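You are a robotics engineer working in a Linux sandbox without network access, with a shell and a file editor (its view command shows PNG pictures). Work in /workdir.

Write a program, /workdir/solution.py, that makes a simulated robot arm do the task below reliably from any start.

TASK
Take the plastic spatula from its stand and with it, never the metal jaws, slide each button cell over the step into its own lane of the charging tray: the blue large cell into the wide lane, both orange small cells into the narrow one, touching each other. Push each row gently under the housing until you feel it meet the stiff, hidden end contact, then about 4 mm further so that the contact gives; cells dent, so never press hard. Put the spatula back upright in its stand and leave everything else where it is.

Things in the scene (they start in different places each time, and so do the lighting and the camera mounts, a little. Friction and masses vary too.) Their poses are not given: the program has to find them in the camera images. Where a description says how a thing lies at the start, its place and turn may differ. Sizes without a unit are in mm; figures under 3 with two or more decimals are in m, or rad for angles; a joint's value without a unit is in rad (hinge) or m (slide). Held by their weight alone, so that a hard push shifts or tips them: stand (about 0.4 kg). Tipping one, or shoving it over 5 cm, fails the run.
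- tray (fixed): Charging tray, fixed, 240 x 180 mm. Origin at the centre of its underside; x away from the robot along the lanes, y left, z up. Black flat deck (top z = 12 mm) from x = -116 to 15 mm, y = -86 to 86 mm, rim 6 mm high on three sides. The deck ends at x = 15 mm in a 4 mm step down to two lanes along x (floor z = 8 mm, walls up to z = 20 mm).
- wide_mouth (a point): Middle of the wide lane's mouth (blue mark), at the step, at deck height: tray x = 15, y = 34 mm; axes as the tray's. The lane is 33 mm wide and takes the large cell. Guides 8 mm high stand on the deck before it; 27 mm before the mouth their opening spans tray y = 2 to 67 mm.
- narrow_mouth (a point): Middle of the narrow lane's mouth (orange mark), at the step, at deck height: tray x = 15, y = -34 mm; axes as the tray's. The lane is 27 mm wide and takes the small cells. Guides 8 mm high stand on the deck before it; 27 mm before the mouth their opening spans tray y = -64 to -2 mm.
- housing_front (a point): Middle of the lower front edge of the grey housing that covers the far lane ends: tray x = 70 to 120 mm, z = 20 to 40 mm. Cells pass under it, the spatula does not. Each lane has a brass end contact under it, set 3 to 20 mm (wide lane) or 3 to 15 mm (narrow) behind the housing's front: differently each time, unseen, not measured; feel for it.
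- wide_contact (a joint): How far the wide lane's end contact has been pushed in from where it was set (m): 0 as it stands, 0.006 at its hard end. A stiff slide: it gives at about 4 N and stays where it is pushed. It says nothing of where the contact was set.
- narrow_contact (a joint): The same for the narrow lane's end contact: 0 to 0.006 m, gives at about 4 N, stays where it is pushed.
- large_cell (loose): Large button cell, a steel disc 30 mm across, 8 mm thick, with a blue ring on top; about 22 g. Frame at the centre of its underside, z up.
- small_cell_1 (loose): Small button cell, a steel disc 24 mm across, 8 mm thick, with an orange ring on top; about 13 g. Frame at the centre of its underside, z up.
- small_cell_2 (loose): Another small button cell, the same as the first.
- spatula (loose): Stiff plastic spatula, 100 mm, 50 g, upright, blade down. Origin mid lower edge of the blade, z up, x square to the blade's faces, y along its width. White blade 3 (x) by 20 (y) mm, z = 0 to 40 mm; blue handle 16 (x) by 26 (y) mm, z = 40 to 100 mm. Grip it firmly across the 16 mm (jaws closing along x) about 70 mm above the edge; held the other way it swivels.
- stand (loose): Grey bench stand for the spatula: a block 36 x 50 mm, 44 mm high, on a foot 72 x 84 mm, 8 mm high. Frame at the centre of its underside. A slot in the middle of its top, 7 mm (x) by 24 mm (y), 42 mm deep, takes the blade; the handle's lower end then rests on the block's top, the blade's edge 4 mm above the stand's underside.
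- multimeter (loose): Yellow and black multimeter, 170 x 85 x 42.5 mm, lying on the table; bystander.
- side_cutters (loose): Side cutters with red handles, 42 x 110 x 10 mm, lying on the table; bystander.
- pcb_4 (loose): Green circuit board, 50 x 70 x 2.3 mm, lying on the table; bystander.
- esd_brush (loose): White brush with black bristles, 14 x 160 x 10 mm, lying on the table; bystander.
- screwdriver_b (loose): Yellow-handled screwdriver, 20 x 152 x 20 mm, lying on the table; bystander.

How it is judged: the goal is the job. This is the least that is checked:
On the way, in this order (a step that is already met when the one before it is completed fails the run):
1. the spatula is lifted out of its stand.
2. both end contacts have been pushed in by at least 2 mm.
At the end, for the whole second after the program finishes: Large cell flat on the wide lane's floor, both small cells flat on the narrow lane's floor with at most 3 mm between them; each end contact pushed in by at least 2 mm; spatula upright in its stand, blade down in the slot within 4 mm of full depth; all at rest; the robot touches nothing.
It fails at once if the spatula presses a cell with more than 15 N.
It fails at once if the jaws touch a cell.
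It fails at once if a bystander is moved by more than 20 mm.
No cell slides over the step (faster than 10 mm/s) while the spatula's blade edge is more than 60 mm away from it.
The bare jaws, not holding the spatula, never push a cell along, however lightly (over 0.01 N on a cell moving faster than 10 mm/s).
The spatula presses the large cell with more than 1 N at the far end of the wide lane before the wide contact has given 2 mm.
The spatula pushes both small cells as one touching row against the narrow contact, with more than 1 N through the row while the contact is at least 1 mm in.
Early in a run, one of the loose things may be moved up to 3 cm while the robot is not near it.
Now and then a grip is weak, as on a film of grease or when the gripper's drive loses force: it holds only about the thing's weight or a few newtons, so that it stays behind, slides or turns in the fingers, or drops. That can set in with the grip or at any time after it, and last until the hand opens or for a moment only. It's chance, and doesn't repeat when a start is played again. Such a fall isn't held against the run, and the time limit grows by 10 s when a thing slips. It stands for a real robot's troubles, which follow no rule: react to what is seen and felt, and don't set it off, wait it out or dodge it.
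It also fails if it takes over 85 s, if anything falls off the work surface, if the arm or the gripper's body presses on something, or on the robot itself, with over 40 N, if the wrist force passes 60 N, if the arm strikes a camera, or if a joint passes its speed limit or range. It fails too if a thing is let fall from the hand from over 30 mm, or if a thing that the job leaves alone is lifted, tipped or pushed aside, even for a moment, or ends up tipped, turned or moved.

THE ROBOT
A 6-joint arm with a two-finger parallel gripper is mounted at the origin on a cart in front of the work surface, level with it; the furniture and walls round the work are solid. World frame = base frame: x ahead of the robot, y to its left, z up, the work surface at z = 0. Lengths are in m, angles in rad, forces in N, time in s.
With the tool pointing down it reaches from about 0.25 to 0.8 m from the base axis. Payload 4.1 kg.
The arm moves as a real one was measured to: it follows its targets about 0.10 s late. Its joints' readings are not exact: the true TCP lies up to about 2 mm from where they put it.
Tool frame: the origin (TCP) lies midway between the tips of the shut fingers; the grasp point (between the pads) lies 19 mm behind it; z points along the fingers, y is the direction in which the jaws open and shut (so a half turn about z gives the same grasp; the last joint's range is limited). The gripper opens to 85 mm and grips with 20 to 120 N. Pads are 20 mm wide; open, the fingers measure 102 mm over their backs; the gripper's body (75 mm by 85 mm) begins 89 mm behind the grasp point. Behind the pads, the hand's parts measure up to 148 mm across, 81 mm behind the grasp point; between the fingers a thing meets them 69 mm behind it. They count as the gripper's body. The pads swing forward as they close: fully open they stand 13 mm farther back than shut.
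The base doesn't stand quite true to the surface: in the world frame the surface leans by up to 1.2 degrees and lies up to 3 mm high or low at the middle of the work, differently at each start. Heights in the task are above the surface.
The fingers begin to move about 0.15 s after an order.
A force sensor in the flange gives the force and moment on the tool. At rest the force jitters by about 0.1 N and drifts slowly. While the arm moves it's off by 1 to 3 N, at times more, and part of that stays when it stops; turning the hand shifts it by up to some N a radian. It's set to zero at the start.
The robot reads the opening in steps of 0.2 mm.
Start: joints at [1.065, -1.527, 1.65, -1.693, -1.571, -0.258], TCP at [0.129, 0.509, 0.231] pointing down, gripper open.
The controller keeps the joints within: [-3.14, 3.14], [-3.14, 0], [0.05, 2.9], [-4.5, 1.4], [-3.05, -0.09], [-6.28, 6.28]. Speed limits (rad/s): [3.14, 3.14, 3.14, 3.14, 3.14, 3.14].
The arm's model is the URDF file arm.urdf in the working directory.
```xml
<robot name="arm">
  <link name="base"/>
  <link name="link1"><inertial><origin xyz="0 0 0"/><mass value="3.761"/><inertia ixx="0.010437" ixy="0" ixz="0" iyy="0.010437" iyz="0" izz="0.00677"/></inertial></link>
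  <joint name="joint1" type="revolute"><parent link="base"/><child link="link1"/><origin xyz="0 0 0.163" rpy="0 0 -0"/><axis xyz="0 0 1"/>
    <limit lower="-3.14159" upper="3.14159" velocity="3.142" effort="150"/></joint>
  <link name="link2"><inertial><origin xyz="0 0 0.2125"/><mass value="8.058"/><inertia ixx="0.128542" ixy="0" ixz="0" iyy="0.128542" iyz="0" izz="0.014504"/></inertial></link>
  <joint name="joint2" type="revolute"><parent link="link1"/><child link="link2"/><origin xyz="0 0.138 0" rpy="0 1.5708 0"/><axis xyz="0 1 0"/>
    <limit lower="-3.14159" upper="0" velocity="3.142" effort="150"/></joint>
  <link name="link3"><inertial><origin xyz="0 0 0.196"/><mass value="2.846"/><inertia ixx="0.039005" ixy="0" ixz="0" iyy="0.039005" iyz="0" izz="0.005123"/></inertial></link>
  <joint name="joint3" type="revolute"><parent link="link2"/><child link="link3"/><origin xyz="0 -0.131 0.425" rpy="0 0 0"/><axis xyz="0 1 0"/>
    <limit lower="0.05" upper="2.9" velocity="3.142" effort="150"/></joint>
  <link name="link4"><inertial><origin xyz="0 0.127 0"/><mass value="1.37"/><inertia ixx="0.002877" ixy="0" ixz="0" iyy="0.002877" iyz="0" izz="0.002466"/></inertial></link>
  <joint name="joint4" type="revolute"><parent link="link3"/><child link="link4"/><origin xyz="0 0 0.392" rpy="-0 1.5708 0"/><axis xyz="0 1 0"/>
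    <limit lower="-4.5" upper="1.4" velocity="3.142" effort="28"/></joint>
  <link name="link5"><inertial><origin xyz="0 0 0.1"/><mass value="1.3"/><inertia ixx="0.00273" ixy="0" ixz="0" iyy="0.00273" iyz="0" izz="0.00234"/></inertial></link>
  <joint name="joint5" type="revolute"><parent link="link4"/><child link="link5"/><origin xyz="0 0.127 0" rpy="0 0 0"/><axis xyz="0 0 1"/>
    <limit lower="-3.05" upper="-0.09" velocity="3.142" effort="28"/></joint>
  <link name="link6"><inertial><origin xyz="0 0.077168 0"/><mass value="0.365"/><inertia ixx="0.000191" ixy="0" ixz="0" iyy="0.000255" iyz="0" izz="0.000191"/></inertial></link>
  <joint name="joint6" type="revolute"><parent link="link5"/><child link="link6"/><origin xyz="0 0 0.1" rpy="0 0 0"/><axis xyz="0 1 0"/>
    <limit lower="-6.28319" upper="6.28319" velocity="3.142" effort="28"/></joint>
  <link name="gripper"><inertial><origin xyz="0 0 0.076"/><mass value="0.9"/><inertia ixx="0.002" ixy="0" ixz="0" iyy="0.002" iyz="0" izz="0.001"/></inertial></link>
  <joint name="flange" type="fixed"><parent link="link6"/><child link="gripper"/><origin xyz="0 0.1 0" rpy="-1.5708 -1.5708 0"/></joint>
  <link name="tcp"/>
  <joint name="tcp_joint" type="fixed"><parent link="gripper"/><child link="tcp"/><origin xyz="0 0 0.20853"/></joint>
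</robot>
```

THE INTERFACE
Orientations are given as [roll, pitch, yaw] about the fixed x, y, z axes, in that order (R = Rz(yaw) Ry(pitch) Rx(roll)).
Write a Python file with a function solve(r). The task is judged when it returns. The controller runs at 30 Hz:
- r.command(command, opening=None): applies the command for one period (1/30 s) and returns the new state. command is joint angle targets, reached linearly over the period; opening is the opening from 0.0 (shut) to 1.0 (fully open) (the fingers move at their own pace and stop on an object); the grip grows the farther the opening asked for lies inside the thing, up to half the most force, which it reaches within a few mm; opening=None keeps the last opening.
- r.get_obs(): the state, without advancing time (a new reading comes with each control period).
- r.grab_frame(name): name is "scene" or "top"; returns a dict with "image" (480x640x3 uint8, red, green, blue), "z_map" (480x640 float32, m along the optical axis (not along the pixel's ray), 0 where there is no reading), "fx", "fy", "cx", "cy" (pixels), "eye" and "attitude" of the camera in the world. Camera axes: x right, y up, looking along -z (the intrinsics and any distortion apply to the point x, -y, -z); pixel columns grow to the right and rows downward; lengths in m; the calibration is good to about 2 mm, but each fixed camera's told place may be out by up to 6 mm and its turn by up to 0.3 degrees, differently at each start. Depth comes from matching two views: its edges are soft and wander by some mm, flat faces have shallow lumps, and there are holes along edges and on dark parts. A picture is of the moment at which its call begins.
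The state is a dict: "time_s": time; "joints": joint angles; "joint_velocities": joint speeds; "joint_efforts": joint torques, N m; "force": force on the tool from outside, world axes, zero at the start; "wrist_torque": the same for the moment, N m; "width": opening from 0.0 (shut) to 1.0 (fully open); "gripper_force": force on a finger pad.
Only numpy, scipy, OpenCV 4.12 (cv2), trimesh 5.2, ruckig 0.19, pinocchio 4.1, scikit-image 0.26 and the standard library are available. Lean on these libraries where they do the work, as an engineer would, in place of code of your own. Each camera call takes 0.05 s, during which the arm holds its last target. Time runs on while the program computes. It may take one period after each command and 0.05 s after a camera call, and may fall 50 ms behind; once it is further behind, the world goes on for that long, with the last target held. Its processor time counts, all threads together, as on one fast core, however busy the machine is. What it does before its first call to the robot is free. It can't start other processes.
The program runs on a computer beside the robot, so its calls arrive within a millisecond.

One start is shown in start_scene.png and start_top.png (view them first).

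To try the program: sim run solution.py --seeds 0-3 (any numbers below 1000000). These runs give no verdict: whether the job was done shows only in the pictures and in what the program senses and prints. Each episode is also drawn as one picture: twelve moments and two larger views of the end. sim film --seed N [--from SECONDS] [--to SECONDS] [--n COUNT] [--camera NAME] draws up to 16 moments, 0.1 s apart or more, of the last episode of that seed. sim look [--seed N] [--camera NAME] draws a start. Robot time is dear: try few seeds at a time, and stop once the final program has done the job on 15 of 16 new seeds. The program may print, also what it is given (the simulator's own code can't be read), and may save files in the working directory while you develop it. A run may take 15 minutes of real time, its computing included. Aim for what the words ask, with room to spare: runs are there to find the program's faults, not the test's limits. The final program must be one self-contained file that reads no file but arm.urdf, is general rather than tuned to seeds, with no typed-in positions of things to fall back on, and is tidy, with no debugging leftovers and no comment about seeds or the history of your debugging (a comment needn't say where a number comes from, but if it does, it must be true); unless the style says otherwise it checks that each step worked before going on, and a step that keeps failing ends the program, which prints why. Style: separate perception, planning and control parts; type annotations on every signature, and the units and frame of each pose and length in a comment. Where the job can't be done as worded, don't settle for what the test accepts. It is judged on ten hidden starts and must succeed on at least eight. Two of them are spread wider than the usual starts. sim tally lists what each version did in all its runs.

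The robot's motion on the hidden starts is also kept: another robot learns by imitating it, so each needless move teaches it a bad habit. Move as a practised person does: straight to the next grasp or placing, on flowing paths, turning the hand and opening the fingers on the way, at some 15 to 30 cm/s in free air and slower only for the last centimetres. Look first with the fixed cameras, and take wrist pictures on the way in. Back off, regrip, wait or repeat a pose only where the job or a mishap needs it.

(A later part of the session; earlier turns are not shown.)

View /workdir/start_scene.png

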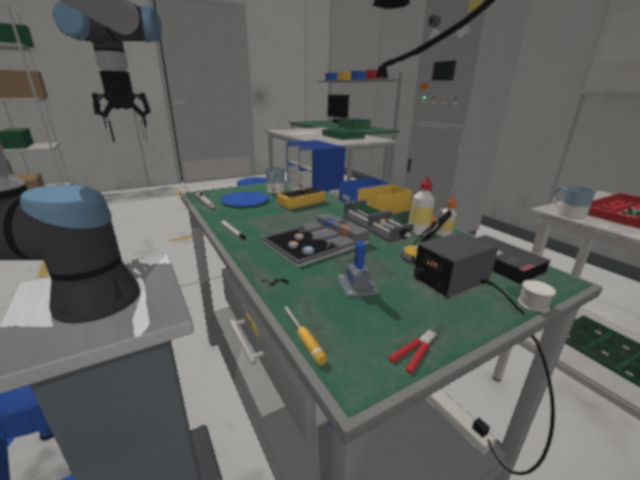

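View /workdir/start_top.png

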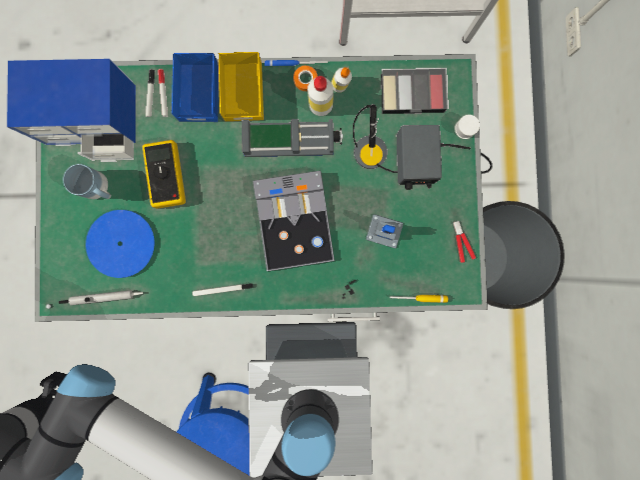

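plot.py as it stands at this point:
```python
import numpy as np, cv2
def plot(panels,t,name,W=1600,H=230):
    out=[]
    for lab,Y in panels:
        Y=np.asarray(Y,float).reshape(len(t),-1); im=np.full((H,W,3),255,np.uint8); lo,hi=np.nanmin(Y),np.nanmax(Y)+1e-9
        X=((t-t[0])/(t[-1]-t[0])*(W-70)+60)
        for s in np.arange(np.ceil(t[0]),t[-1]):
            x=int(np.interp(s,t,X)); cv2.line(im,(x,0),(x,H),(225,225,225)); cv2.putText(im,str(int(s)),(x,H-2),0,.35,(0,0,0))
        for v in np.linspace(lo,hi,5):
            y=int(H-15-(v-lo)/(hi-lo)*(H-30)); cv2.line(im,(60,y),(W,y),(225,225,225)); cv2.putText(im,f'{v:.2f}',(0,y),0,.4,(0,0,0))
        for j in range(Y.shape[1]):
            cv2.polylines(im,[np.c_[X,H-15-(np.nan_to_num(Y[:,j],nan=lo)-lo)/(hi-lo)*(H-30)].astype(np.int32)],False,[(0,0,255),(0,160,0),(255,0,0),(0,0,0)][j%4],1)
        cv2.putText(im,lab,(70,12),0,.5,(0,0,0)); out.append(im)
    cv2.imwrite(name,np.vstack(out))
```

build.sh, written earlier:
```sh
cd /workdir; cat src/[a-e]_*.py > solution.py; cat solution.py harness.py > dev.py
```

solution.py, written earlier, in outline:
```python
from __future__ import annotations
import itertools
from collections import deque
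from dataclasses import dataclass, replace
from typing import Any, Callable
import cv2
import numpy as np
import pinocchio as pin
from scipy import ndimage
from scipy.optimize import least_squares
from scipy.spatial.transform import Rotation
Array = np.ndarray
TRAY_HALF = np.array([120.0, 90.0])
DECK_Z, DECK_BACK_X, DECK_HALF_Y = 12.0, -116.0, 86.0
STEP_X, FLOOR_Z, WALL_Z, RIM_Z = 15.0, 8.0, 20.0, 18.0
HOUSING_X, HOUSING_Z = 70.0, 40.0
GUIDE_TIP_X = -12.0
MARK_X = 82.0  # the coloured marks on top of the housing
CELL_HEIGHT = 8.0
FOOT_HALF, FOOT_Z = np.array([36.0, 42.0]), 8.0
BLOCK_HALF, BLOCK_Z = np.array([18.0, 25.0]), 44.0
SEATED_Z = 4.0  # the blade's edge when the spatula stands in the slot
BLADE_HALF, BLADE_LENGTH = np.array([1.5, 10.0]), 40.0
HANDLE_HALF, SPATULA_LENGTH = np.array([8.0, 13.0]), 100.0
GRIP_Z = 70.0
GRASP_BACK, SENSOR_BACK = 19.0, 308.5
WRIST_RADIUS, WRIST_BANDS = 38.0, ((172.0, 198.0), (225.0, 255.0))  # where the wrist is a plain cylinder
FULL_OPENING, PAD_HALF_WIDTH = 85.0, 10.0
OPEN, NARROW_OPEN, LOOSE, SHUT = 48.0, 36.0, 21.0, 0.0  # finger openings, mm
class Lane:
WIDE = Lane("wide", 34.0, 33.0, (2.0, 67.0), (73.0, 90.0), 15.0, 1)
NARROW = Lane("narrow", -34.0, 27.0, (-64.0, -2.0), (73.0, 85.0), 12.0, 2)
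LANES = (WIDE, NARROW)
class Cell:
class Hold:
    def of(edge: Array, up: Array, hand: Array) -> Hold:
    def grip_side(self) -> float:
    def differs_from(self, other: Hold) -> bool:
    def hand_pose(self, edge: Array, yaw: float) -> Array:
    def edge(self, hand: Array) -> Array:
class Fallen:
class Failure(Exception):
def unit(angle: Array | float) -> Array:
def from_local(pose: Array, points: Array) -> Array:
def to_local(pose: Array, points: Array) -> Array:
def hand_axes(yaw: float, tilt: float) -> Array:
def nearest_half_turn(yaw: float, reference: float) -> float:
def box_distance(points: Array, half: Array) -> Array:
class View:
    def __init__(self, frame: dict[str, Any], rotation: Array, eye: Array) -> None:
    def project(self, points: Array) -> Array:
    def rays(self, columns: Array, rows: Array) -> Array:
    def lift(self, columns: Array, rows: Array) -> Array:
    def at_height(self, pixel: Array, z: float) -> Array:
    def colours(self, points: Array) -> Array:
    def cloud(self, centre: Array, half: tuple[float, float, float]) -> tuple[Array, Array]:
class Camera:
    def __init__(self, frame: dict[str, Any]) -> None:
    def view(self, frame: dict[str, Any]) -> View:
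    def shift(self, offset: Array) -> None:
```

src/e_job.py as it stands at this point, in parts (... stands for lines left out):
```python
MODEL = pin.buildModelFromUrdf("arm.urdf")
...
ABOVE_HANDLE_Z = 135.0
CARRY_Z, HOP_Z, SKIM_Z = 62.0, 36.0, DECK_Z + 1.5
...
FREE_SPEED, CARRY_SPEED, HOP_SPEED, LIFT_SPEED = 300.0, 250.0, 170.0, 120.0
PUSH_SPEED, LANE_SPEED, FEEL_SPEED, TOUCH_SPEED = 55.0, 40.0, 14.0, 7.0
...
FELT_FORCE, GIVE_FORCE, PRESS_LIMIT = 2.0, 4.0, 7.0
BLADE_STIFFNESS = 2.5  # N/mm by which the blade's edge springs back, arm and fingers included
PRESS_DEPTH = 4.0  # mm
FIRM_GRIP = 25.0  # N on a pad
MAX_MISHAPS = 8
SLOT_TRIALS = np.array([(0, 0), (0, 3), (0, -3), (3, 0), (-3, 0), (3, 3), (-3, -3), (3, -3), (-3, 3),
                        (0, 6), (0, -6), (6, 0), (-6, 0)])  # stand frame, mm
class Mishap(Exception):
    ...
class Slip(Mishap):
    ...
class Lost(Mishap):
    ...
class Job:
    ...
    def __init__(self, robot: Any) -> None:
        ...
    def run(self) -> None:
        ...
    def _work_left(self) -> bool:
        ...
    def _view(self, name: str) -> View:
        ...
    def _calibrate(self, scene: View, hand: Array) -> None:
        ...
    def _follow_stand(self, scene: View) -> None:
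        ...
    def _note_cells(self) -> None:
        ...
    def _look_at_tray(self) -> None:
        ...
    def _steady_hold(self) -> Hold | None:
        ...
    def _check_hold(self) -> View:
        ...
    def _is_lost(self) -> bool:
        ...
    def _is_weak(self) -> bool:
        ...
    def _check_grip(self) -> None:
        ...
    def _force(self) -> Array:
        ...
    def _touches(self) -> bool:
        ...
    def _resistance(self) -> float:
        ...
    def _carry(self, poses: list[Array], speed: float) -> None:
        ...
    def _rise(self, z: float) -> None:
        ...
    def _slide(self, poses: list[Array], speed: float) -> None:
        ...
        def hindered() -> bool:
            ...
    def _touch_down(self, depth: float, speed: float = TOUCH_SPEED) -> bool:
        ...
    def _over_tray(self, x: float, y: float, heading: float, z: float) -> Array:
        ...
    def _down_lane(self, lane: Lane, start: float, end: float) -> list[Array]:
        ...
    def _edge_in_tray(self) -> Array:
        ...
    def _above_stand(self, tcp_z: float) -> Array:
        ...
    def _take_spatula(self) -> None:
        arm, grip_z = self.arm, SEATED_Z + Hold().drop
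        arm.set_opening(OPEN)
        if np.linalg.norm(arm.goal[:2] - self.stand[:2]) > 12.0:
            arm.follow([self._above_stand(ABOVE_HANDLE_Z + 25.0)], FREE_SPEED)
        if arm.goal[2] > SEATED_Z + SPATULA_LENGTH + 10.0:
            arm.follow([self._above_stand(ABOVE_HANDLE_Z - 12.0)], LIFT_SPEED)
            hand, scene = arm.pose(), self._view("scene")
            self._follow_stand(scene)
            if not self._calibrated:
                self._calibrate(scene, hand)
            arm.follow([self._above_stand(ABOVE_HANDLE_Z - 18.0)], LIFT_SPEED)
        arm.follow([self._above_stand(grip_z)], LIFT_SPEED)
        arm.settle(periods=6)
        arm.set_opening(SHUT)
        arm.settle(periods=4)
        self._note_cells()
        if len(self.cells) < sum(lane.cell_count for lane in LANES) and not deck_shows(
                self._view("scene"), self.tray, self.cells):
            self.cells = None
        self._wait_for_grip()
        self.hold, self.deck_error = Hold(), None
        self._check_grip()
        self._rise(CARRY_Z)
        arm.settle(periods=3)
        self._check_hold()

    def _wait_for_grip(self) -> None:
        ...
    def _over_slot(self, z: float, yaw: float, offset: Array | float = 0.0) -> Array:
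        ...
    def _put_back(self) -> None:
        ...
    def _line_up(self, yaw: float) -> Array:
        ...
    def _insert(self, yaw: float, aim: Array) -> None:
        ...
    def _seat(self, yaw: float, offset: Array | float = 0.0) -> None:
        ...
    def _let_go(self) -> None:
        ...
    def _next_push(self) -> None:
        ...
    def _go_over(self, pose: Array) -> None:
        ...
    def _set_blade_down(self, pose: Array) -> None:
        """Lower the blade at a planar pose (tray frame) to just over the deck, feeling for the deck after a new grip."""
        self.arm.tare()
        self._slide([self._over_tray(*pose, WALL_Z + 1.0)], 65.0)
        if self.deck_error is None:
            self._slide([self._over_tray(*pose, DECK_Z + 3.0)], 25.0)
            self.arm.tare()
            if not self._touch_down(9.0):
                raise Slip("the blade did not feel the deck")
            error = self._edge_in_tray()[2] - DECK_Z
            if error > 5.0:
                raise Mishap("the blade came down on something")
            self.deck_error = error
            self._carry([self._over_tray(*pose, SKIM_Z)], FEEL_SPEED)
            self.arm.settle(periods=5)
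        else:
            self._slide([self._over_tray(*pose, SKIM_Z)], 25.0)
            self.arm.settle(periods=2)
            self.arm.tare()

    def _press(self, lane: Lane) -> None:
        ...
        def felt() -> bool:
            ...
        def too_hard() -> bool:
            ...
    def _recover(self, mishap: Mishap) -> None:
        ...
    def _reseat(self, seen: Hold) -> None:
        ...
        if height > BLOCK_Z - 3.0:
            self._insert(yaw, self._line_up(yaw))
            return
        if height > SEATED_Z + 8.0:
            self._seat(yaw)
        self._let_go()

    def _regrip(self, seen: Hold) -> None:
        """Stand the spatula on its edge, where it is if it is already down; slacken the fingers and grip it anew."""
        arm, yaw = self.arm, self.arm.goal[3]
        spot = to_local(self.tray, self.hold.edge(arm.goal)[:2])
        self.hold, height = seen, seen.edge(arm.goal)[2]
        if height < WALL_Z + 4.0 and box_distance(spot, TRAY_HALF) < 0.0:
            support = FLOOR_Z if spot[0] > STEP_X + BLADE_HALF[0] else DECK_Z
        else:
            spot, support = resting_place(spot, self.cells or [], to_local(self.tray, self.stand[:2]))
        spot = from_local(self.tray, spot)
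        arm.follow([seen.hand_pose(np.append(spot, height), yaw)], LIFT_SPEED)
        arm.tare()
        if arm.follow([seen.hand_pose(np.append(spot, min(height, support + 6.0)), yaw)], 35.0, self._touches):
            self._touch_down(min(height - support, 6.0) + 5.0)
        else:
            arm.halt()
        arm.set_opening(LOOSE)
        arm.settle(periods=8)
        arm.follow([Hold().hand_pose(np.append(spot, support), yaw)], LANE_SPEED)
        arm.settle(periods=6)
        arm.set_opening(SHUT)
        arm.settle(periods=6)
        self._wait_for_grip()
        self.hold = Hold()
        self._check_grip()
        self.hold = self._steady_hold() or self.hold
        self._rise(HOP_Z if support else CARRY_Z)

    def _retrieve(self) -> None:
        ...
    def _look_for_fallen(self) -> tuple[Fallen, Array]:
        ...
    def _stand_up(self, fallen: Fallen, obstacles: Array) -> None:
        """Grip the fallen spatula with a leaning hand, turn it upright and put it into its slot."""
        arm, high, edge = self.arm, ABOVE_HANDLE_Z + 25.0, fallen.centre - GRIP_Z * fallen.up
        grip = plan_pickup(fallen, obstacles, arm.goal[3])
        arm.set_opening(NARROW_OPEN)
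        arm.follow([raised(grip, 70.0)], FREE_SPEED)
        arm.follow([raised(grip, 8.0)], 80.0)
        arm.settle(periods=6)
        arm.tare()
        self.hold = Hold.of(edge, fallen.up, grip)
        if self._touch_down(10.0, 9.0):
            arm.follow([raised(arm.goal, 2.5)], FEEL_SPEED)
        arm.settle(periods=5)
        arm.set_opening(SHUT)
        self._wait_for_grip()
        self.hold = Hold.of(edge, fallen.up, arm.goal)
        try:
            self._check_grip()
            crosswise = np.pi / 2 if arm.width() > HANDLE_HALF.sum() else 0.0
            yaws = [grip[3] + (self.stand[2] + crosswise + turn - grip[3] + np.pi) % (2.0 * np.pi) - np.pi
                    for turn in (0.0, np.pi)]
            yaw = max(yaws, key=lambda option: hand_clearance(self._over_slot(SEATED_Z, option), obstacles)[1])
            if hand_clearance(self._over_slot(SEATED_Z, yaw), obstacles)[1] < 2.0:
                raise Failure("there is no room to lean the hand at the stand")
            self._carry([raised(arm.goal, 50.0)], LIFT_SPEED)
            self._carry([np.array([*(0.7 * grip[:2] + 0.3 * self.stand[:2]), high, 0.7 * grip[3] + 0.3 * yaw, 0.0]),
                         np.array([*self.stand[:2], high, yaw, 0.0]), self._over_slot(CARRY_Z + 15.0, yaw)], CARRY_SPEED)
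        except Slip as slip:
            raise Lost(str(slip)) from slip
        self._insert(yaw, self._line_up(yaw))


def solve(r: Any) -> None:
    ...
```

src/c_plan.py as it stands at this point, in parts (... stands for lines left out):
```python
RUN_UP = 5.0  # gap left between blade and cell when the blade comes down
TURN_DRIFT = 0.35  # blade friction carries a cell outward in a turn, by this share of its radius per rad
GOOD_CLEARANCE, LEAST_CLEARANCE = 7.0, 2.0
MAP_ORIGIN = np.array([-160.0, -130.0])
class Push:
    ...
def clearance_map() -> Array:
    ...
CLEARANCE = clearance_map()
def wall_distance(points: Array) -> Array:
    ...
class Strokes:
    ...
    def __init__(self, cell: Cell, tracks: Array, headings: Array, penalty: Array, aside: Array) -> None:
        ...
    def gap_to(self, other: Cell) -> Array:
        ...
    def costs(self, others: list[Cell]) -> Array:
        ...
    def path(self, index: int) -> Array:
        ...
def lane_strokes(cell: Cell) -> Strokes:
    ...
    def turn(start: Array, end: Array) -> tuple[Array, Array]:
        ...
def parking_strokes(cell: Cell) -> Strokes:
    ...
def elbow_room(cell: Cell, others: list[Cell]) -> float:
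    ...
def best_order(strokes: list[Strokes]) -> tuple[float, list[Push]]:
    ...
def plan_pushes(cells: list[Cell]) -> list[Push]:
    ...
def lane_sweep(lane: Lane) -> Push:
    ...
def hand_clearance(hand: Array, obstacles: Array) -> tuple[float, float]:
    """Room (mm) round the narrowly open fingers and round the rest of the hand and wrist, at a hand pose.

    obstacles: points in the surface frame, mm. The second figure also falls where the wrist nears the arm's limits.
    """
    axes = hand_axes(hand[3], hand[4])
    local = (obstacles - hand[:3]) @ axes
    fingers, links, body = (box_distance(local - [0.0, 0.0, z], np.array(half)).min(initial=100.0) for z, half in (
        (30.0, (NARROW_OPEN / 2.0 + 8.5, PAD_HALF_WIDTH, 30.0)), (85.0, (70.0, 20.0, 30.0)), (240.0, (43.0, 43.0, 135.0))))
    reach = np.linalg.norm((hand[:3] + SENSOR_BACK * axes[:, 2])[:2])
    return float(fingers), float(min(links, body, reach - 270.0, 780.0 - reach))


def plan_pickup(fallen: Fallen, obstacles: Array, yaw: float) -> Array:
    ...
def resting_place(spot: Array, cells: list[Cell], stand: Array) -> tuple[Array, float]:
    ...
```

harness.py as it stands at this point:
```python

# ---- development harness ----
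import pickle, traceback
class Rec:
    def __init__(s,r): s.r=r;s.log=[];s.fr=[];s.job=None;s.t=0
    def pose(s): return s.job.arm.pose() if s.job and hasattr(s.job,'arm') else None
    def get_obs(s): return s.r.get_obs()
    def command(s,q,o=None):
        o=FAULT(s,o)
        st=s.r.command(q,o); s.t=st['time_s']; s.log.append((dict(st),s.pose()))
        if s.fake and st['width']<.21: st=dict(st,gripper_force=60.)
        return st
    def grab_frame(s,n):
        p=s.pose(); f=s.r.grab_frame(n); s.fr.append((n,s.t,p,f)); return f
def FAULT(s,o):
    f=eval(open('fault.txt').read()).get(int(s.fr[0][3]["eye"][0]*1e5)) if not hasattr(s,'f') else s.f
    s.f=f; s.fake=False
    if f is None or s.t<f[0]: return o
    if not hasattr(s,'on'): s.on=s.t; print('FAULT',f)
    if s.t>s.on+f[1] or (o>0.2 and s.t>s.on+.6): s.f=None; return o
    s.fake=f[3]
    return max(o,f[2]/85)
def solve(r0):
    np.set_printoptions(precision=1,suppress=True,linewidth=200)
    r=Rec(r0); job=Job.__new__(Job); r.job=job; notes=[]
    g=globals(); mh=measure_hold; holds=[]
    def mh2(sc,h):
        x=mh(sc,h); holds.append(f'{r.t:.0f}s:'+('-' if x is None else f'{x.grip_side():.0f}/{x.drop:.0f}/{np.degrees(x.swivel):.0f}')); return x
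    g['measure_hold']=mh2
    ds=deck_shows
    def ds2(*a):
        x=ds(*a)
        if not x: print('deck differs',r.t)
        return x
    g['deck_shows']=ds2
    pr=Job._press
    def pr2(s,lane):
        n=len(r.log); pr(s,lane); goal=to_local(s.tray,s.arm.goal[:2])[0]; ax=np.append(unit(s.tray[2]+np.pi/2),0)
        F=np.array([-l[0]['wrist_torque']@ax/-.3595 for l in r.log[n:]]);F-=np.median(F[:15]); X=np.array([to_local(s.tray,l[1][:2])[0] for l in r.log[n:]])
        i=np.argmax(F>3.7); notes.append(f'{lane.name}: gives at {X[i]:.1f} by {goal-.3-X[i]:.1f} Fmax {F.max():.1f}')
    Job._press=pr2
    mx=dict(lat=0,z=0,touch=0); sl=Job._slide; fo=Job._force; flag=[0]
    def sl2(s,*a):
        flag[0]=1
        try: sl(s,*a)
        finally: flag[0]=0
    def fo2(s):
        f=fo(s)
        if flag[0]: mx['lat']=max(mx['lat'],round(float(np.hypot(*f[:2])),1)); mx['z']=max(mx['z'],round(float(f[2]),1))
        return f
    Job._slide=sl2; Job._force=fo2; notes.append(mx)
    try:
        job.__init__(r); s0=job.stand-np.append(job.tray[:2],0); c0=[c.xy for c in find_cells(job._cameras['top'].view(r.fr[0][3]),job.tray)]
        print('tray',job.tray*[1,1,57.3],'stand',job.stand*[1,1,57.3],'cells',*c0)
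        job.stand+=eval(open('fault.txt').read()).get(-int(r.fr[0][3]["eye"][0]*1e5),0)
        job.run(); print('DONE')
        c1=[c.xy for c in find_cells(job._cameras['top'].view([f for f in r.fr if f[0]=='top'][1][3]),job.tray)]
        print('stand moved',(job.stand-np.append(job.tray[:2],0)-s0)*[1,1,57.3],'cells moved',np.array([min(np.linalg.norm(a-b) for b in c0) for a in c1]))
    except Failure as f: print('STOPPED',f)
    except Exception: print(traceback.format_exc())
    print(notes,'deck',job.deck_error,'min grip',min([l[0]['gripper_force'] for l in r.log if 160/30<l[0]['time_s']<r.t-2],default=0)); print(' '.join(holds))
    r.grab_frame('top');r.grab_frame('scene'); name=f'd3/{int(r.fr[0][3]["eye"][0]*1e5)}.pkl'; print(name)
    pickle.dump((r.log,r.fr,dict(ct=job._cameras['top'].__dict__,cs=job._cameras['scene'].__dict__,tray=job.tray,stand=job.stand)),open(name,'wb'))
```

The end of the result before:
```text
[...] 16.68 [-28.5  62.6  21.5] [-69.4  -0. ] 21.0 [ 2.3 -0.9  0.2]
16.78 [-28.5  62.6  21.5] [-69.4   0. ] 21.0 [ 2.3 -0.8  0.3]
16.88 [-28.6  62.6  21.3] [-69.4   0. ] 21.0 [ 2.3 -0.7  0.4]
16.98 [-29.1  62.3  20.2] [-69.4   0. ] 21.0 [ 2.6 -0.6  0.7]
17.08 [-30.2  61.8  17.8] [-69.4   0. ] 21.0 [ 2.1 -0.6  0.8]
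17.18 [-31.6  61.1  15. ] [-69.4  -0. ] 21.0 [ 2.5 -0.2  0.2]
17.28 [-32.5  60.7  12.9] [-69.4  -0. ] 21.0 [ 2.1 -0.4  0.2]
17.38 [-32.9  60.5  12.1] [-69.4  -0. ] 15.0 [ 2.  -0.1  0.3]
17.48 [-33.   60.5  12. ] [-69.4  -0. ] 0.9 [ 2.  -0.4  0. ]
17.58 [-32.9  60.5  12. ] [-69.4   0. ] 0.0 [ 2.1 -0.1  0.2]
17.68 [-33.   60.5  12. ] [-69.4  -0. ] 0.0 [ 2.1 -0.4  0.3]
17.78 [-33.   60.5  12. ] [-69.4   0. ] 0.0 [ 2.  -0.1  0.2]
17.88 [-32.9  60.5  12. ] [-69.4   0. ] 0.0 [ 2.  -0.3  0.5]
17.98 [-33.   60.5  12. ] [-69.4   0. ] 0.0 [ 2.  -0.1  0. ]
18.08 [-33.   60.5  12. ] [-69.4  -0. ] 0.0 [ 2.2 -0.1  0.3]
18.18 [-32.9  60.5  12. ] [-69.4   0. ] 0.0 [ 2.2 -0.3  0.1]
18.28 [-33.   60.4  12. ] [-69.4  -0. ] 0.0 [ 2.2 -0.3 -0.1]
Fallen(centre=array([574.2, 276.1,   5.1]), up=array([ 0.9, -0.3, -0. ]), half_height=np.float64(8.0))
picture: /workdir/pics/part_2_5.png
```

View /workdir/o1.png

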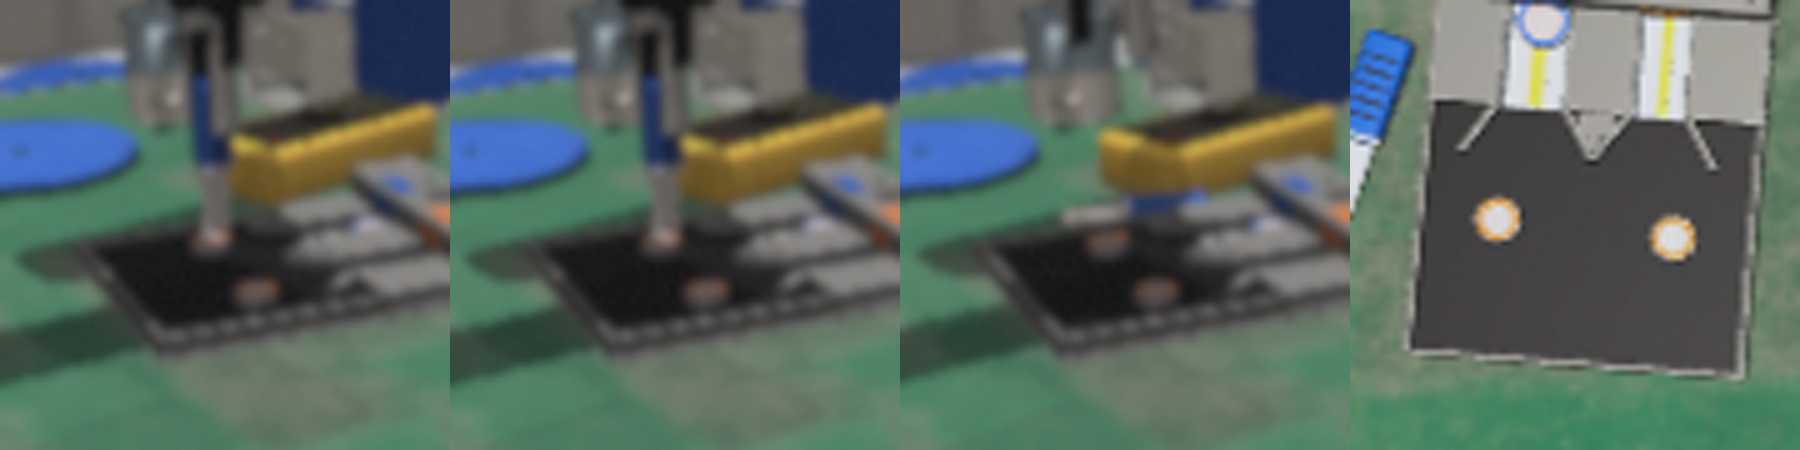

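```bash
cd /workdir; cat > v.py <<'E'
import sys,pickle,numpy as np,cv2,glob,time
from solution import *
np.set_printoptions(precision=1,suppress=True,linewidth=200)
log,fr,info=pickle.load(open('d3/37314.pkl','rb'));ct=Camera.__new__(Camera);ct.__dict__=info['ct']
T=ct.view(fr[-3][3]);f=find_fallen(T,(info['tray']+info['stand'])/2);o=find_obstacles(T,info['tray'],f,fr[-3][2])
b=np.arctan2(f.up[1],f.up[0]);yaw=nearest_half_turn(b-np.pi/2,0)
for lean in np.radians([25,35,45,55]):
    print([np.round(hand_clearance(np.array([*(f.centre+s*f.up+[0,0,10*np.sin(lean)-10]),yaw,-lean*np.sign(np.sin(b-yaw))]),o)).tolist() for s in range(-20,21,10)])
g=np.moveaxis(np.mgrid[200:-100:-.5,150:-150:-.5],0,-1)+f.centre[:2]; a=T.colours(np.dstack([g,np.full(g.shape[:2],16)])).astype(np.uint8)[...,::-1].copy()
for p in o: cv2.circle(a,(int((150-p[1]+f.centre[1])*2),int((200-p[0]+f.centre[0])*2)),1,(0,0,255))
cv2.imwrite('o1.png',a)
E
python v.py
```

View /workdir/o1.png

```text
[[-5.0, -3.0], [-5.0, -3.0], [-7.0, -4.0], [-4.0, -3.0], [-2.0, -3.0]]
[[-5.0, -8.0], [-6.0, -6.0], [-6.0, -6.0], [-3.0, -5.0], [-1.0, -10.0]]
[[-6.0, -12.0], [-7.0, -19.0], [-3.0, -27.0], [-3.0, -36.0], [-4.0, -44.0]]
[[-7.0, -39.0], [-4.0, -48.0], [-3.0, -56.0], [-5.0, -65.0], [-5.0, -73.0]]
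```

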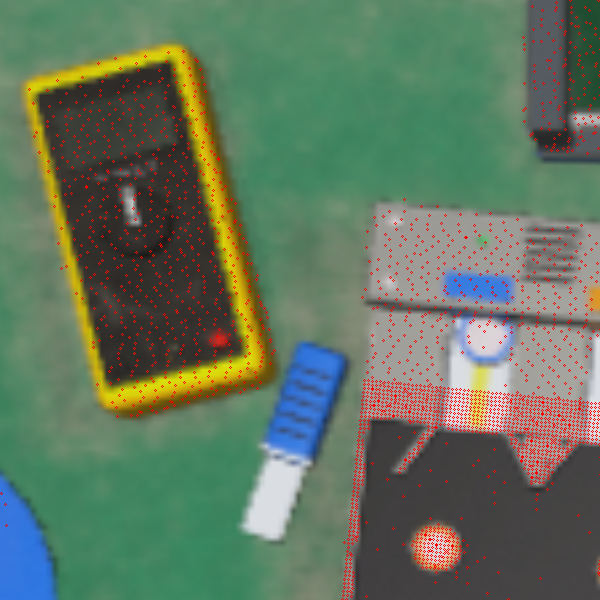

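```bash
cd /workdir; python - <<'E'
p='src/e_job.py';s=open(p).read()
def rep(a,b):
    global s
    assert s.count(a)==1,(s.count(a),a); s=s.replace(a,b)
a=s.index("    def _regrip");b=s.index("        spot = from_local(self.tray, spot)")
s=s[:a]+'''    def _regrip(self, seen: Hold) -> None:
        """Stand the spatula on its edge, where it is if it is already down; slacken the fingers and grip it anew."""
        arm, yaw = self.arm, self.arm.goal[3]
        spot = to_local(self.tray, self.hold.edge(arm.goal)[:2])
        self.hold, height = seen, seen.edge(arm.goal)[2]
        over_tray = box_distance(spot, TRAY_HALF) < 0.0
        if over_tray and height < DECK_Z + 5.0:
            support = FLOOR_Z if spot[0] > STEP_X + BLADE_HALF[0] else DECK_Z
        else:
            if over_tray and height < WALL_Z + 4.0:  # perched on a cell or wall: snatch it before it can topple
                arm.set_opening(LOOSE)
                arm.settle(periods=3)
                arm.set_opening(SHUT)
                arm.settle(periods=10)
                self._rise(HOP_Z)
                arm.settle()
                self.hold, self.cells = self._steady_hold() or seen, None
                seen, height = self.hold, self.hold.edge(arm.goal)[2]
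            spot, support = resting_place(spot, cells, to_local(self.tray, self.stand[:2]))
'''+s[b:]
rep("        arm, yaw = self.arm, self.arm.goal[3]\n        spot","        arm, yaw, cells = self.arm, self.arm.goal[3], self.cells or []\n        spot")
rep("        arm.settle(periods=8)\n        arm.follow([Hold()","        arm.settle(periods=5)\n        arm.follow([Hold()")
rep("        arm.settle(periods=6)\n        arm.set_opening(SHUT)\n        arm.settle(periods=6)\n","        arm.settle(periods=5)\n        arm.set_opening(SHUT)\n        arm.settle(periods=4)\n")
open(p,'w').write(s)
p='src/c_plan.py';s=open(p).read()
rep("780.0 - reach","820.0 - reach")
open(p,'w').write(s)
p='harness.py';s=open(p).read()
rep("pickle.dump((r.log,r.fr,","pickle.dump((r.log,r.fr if len(r.fr)<24 else r.fr[:4]+r.fr[-18:],")
open(p,'w').write(s)
E
rm -rf d3/* d2; echo '{37314:(13.6,99,16.05,False)}' > fault.txt; sh build.sh; sim run dev.py --seeds 5;  sim run dev.py --seeds 100-107
```

```text
seed 5: ran (23.61 s, 0.07 s of it while the program computed)
  peaks (forces smoothed over 0.04 s; joint_speed as a share of its limit): {'wrist_N': 6.52, 'joint_speed': 0.59}
  printed:
    tray [539.9 158.1  -5.7] stand [ 463.7 -205.3   17.1] cells [-65.5  -5.6] [-43.1  47.4] [-48.3 -47.6]
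    FAULT (13.6, 99, 16.05, False)
    13.8 s: the grip has gone weak
    18.3 s: the spatula has left the fingers
    STOPPED the spatula lies where the jaws cannot get at it without touching something else
    [{'lat': 0.4, 'z': 0.6, 'touch': 0}, 'wide: gives at 43.3 by 4.1 Fmax 4.4'] deck 0.6063138278234135 min grip 0.0
    5s:0/52/3 7s:1/50/2 13s:-2/51/-1 14s:-3/51/-7 14s:-4/65/1 14s:-6/65/7 14s:-4/67/2 15s:- 15s:- 15s:-
    d3/37314.pkl
seed 5 drawn, picture: /workdir/pics/film_37_5.png
1 run
seed 100: ran (30.47 s)
  peaks (forces smoothed over 0.04 s; joint_speed as a share of its limit): {'wrist_N': 8.24, 'joint_speed': 0.4}
  printed:
    tray [483.5 172.6 -11.7] stand [ 438.  -121.6   -5. ] cells [-45.6  48.4] [-58.7 -51.2] [-75.8  -1.3]
    DONE
    stand moved [0. 0. 0.] cells moved [0. 0. 0.]
    [{'lat': 0.4, 'z': 0.7, 'touch': 0}, 'wide: gives at 59.1 by 4.2 Fmax 4.3', 'narrow: gives at 32.2 by 4.1 Fmax 4.2'] deck 1.0833288120200777 min grip 59.54306960105896
    5s:-1/51/-1 6s:-3/51/5 13s:-4/52/7 14s:-1/49/-4 18s:-1/52/-2 19s:-2/49/2 24s:-2/52/5 26s:0/51/-1
    d3/37995.pkl
seed 101: ran (30.1 s)
  peaks (forces smoothed over 0.04 s; joint_speed as a share of its limit): {'wrist_N': 8.69, 'joint_speed': 0.42}
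  printed:
    tray [536.8 113.6   2.3] stand [ 477.6 -190.2  -20.3] cells [-40.6  50.3] [-48.6 -50. ] [-74.5  11.2]
    DONE
    stand moved [0. 0. 0.] cells moved [0. 0. 0.]
    [{'lat': 0.4, 'z': 1.1, 'touch': 0}, 'wide: gives at 48.3 by 4.1 Fmax 4.4', 'narrow: gives at 36.4 by 4.1 Fmax 4.4'] deck 0.8425484436903119 min grip 59.59456443786621
    5s:1/49/-0 7s:-1/51/3 12s:0/49/2 13s:-1/50/3 18s:1/50/-0 19s:1/52/7 24s:1/52/-2 25s:1/50/-0
    d3/35012.pkl
seed 102: ran (30.3 s)
  peaks (forces smoothed over 0.04 s; joint_speed as a share of its limit): {'wrist_N': 7.72, 'joint_speed': 0.42}
  printed:
    tray [514.2 161.   -5.2] stand [ 505.5 -138.5    5. ] cells [-76.4  49.1] [-47.3 -46.4] [-48.7   0.5]
    DONE
    stand moved [0. 0. 0.] cells moved [0. 0. 0.]
    [{'lat': 0.4, 'z': 1.4, 'touch': 0}, 'wide: gives at 54.9 by 4.3 Fmax 4.3', 'narrow: gives at 31.3 by 4.1 Fmax 4.3'] deck -0.7349597858699894 min grip 59.814271330833435
    5s:-0/49/-1 7s:-2/50/1 14s:-1/51/2 15s:-3/47/0 18s:-1/49/-0 19s:-0/49/0 24s:-2/52/-1 26s:0/51/-1
    d3/40153.pkl
seed 103: ran (31.67 s)
  peaks (forces smoothed over 0.04 s; joint_speed as a share of its limit): {'wrist_N': 8.1, 'joint_speed': 0.48}
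  printed:
    tray [472.3 186.4   9. ] stand [ 453.7 -127.9   16. ] cells [-69.5   1.6] [-47.7  48.7] [-68.6 -55.4]
    DONE
    stand moved [0. 0. 0.] cells moved [0. 0. 0.]
    [{'lat': 0.4, 'z': 1.1, 'touch': 0}, 'narrow: gives at 25.2 by 4.1 Fmax 4.3', 'wide: gives at 56.2 by 4.1 Fmax 4.3'] deck -0.08180256852597267 min grip 59.59807634353638
    5s:2/49/1 7s:-1/47/-3 12s:-1/49/2 13s:1/50/4 18s:-0/50/0 19s:0/49/3 25s:-0/50/-3 27s:1/49/2
    d3/36975.pkl
seed 104: ran (32.83 s)
  peaks (forces smoothed over 0.04 s; joint_speed as a share of its limit): {'wrist_N': 7.44, 'joint_speed': 0.51}
  printed:
    tray [504.3 108.3  -9.4] stand [ 463.8 -236.7    9.1] cells [-72.5 -51. ] [-54.2  -1. ] [-59.9  52.2]
    DONE
    stand moved [0. 0. 0.] cells moved [0. 0. 0.]
    [{'lat': 0.4, 'z': 1.2, 'touch': 0}, 'wide: gives at 50.7 by 3.9 Fmax 4.3', 'narrow: gives at 35.4 by 4.1 Fmax 4.3'] deck 0.847271350819014 min grip 59.67984437942505
    5s:1/49/-0 7s:-1/51/-1 12s:-1/50/0 13s:2/52/6 19s:0/51/1 20s:1/49/-2 26s:-1/53/-0 28s:1/48/-0
    d3/38413.pkl
seed 105: ran (32.17 s)
  peaks (forces smoothed over 0.04 s; joint_speed as a share of its limit): {'wrist_N': 6.78, 'joint_speed': 0.53}
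  printed:
    tray [518.1 199.2  -0.2] stand [ 493.4 -183.7   -5.9] cells [-68.6 -50.9] [-60.5  52.8] [-49.1   0.3]
    DONE
    stand moved [0. 0. 0.] cells moved [0. 0. 0.]
    [{'lat': 0.4, 'z': 1.6, 'touch': 0}, 'wide: gives at 46.6 by 4.3 Fmax 4.2', 'narrow: gives at 25.2 by 4.2 Fmax 4.3'] deck -0.537380837791126 min grip 59.88857567310333
    5s:-1/51/1 7s:-3/49/1 12s:-1/50/-1 13s:- 19s:-1/49/1 20s:-4/49/2 26s:-1/51/1 27s:-1/51/1
    d3/39573.pkl
seed 106: ran (30.8 s)
  peaks (forces smoothed over 0.04 s; joint_speed as a share of its limit): {'wrist_N': 7.51, 'joint_speed': 0.41}
  printed:
    tray [535.3  99.3  -1.1] stand [ 498.1 -200.8   -4.1] cells [-57.6  46.5] [-69.3 -55.3] [-68.1  -3.8]
    DONE
    stand moved [0. 0. 0.] cells moved [0. 0. 0.]
    [{'lat': 0.4, 'z': 2.5, 'touch': 0}, 'wide: gives at 58.5 by 4.2 Fmax 4.4', 'narrow: gives at 26.1 by 4.0 Fmax 4.4'] deck -0.09435807932301543 min grip 59.860959649086
    5s:1/51/-1 7s:-2/49/-1 14s:0/51/-1 15s:-1/52/2 19s:-0/50/1 20s:-1/51/2 24s:-0/49/-4 26s:1/49/2
    d3/34583.pkl
seed 107: ran (31.27 s)
  peaks (forces smoothed over 0.04 s; joint_speed as a share of its limit): {'wrist_N': 8.5, 'joint_speed': 0.43}
  printed:
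    tray [484.3 113.6   5.7] stand [ 474.  -228.1    0.8] cells [-65.2   5.6] [-72.   48.2] [-54.8 -46.5]
    DONE
    stand moved [0. 0. 0.] cells moved [0. 0. 0.]
    [{'lat': 0.5, 'z': 1.2, 'touch': 0}, 'wide: gives at 51.7 by 4.2 Fmax 4.3', 'narrow: gives at 26.6 by 4.2 Fmax 4.2'] deck -0.2973411212862729 min grip 4.069047644734383
    5s:0/50/0 7s:-1/52/3 13s:-0/49/4 14s:-2/49/0 19s:-1/48/1 20s:-1/48/3 25s:1/48/3 26s:0/49/-1
    d3/38151.pkl
seed 100 drawn, picture: /workdir/pics/film_45_100.png
seed 101 drawn, picture: /workdir/pics/film_45_101.png
seed 102 drawn, picture: /workdir/pics/film_45_102.png
seed 103 drawn, picture: /workdir/pics/film_45_103.png
seed 104 drawn, picture: /workdir/pics/film_45_104.png
seed 105 drawn, picture: /workdir/pics/film_45_105.png
seed 106 drawn, picture: /workdir/pics/film_45_106.png
seed 107 drawn, picture: /workdir/pics/film_45_107.png
8 run
```

```bash
cd /workdir; cat > v.py <<'E'
import sys,pickle,numpy as np,cv2,glob,time
from solution import *
from plot import plot
np.set_printoptions(precision=1,suppress=True,linewidth=200)
log,fr,info=pickle.load(open('d3/37314.pkl','rb'));cs=Camera.__new__(Camera);cs.__dict__=info['cs']
print([(round(s['time_s'],2),round(p[2]-51),round(s['width']*85,1),round(s['gripper_force'])) for s,p in log if 14.3<s['time_s']<18.3][::2])
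ims=[]
for n,t,p,f in fr:
    if n=='scene' and 14<t<16:
        V=cs.view(f);u,v=V.project(from_local(info['tray'],[-30,40,50])).astype(int);ims.append(cv2.resize(V.image[v-35:v+35,u-35:u+35,::-1],(420,420),interpolation=cv2.INTER_CUBIC))
cv2.imwrite('o2.png',np.hstack([ims[0],ims[-1]]))
log,fr,info=pickle.load(open('d3/38151.pkl','rb'))
print([(round(s['time_s'],2),round(s['gripper_force'])) for s,p in log if s['time_s']>4.5 and s['gripper_force']<50][:12])
t=np.array([l[0]['time_s'] for l in log]);P=np.array([l[1] for l in log]);v=np.linalg.norm(np.gradient(P[:,:3],t,axis=0),axis=1)
plot([('speed',v),('speed<80',np.minimum(v,80)),('z',np.clip(P[:,2]-51,0,90)),('yaw',np.degrees(P[:,3])),('Fz',[l[0]['force'][2] for l in log]),('w',[l[0]['width']*85 for l in log])],t,'o1.png',W=1900,H=200)
for fn in glob.glob('d3/*'):
    log,fr,info=pickle.load(open(fn,'rb'));T=[f for f in fr if f[0]=='top'];a=T[0][3]['image'].astype(int)
    def ch(b):
        m=(np.abs(b[3]['image']-a).max(-1)>50)[50:330];m=cv2.morphologyEx(m.astype(np.uint8),cv2.MORPH_OPEN,np.ones((2,2)));n,l,st,c=cv2.connectedComponentsWithStats(m);return [(int(c[i,0]),int(c[i,1])+50,int(st[i,4])) for i in range(1,n) if st[i,4]>15 and (c[i,0]<235 or c[i,0]>450)]
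    print(fn,ch(T[1]),ch(T[-1]))
E
python v.py
```

View /workdir/o1.png

View /workdir/o2.png

```text
[(14.35, 37, 16.0, 1), (14.42, 37, 16.0, 1), (14.48, 37, 17.5, 0), (14.55, 37, 21.0, 0), (14.62, 37, 15.2, 12), (14.68, 37, 12.8, 62), (14.75, 37, 12.8, 62), (14.82, 37, 12.8, 62), (14.88, 37, 12.8, 62), (14.95, 37, 12.8, 62), (15.02, 39, 12.8, 62), (15.08, 42, 12.8, 62), (15.15, 46, 12.8, 62), (15.22, 49, 12.8, 62), (15.28, 50, 12.8, 62), (15.5, 50, 12.8, 62), (15.57, 50, 12.8, 62), (15.63, 50, 12.8, 62), (15.7, 50, 12.8, 62), (15.77, 50, 12.8, 62), (15.83, 49, 12.8, 62), (15.9, 48, 12.8, 62), (15.97, 46, 12.8, 62), (16.03, 44, 12.8, 62), (16.1, 42, 12.8, 62), (16.17, 40, 12.8, 62), (16.23, 37, 12.8, 62), (16.3, 35, 12.8, 62), (16.37, 34, 12.8, 62), (16.43, 32, 12.8, 62), (16.5, 32, 12.8, 62), (16.57, 31, 12.8, 62), (16.63, 31, 12.8, 62), (16.7, 31, 12.8, 62), (16.77, 31, 12.8, 62), (16.83, 31, 18.8, 0), (16.9, 31, 21.0, 0), (16.97, 31, 21.0, 0), (17.03, 30, 21.0, 0), (17.1, 29, 21.0, 0), (17.17, 27, 21.0, 0), (17.23, 25, 21.0, 0), (17.3, 23, 21.0, 0), (17.37, 20, 21.0, 0), (17.43, 18, 21.0, 0), (17.5, 16, 21.0, 0), (17.57, 14, 21.0, 0), (17.63, 13, 19.7, 0), (17.7, 12, 10.1, 0), (17.77, 12, 0.9, 0), (17.83, 12, 0.0, 0), (17.9, 12, 0.0, 0), (17.97, 12, 0.0, 0), (18.03, 12, 0.0, 0), (18.1, 12, 0.0, 0), (18.17, 12, 0.0, 0), (18.23, 12, 0.0, 0)]
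[(7.5, 20), (7.53, 7), (7.57, 4), (7.6, 4), (7.63, 4), (7.67, 4), (7.7, 4), (7.73, 4), (7.77, 4), (7.8, 4), (7.83, 4), (7.87, 4)]
d3/36975.pkl [] [(225, 225, 19), (224, 269, 69)]
d3/34583.pkl [(166, 198, 185), (141, 248, 407)] [(166, 198, 186), (141, 248, 406)]
d3/40153.pkl [] [(451, 297, 360)]
d3/38413.pkl [] [(487, 308, 38)]
d3/38151.pkl [(469, 323, 112)] [(477, 311, 43)]
d3/37314.pkl [(454, 309, 18), (143, 317, 263), (460, 318, 77)] [(209, 202, 310), (478, 273, 5461), (476, 224, 41), (143, 317, 263)]
d3/39573.pkl [] [(232, 203, 34), (224, 249, 64)]
d3/37995.pkl [] [(212, 250, 107), (228, 266, 67)]
d3/35012.pkl [] []
```

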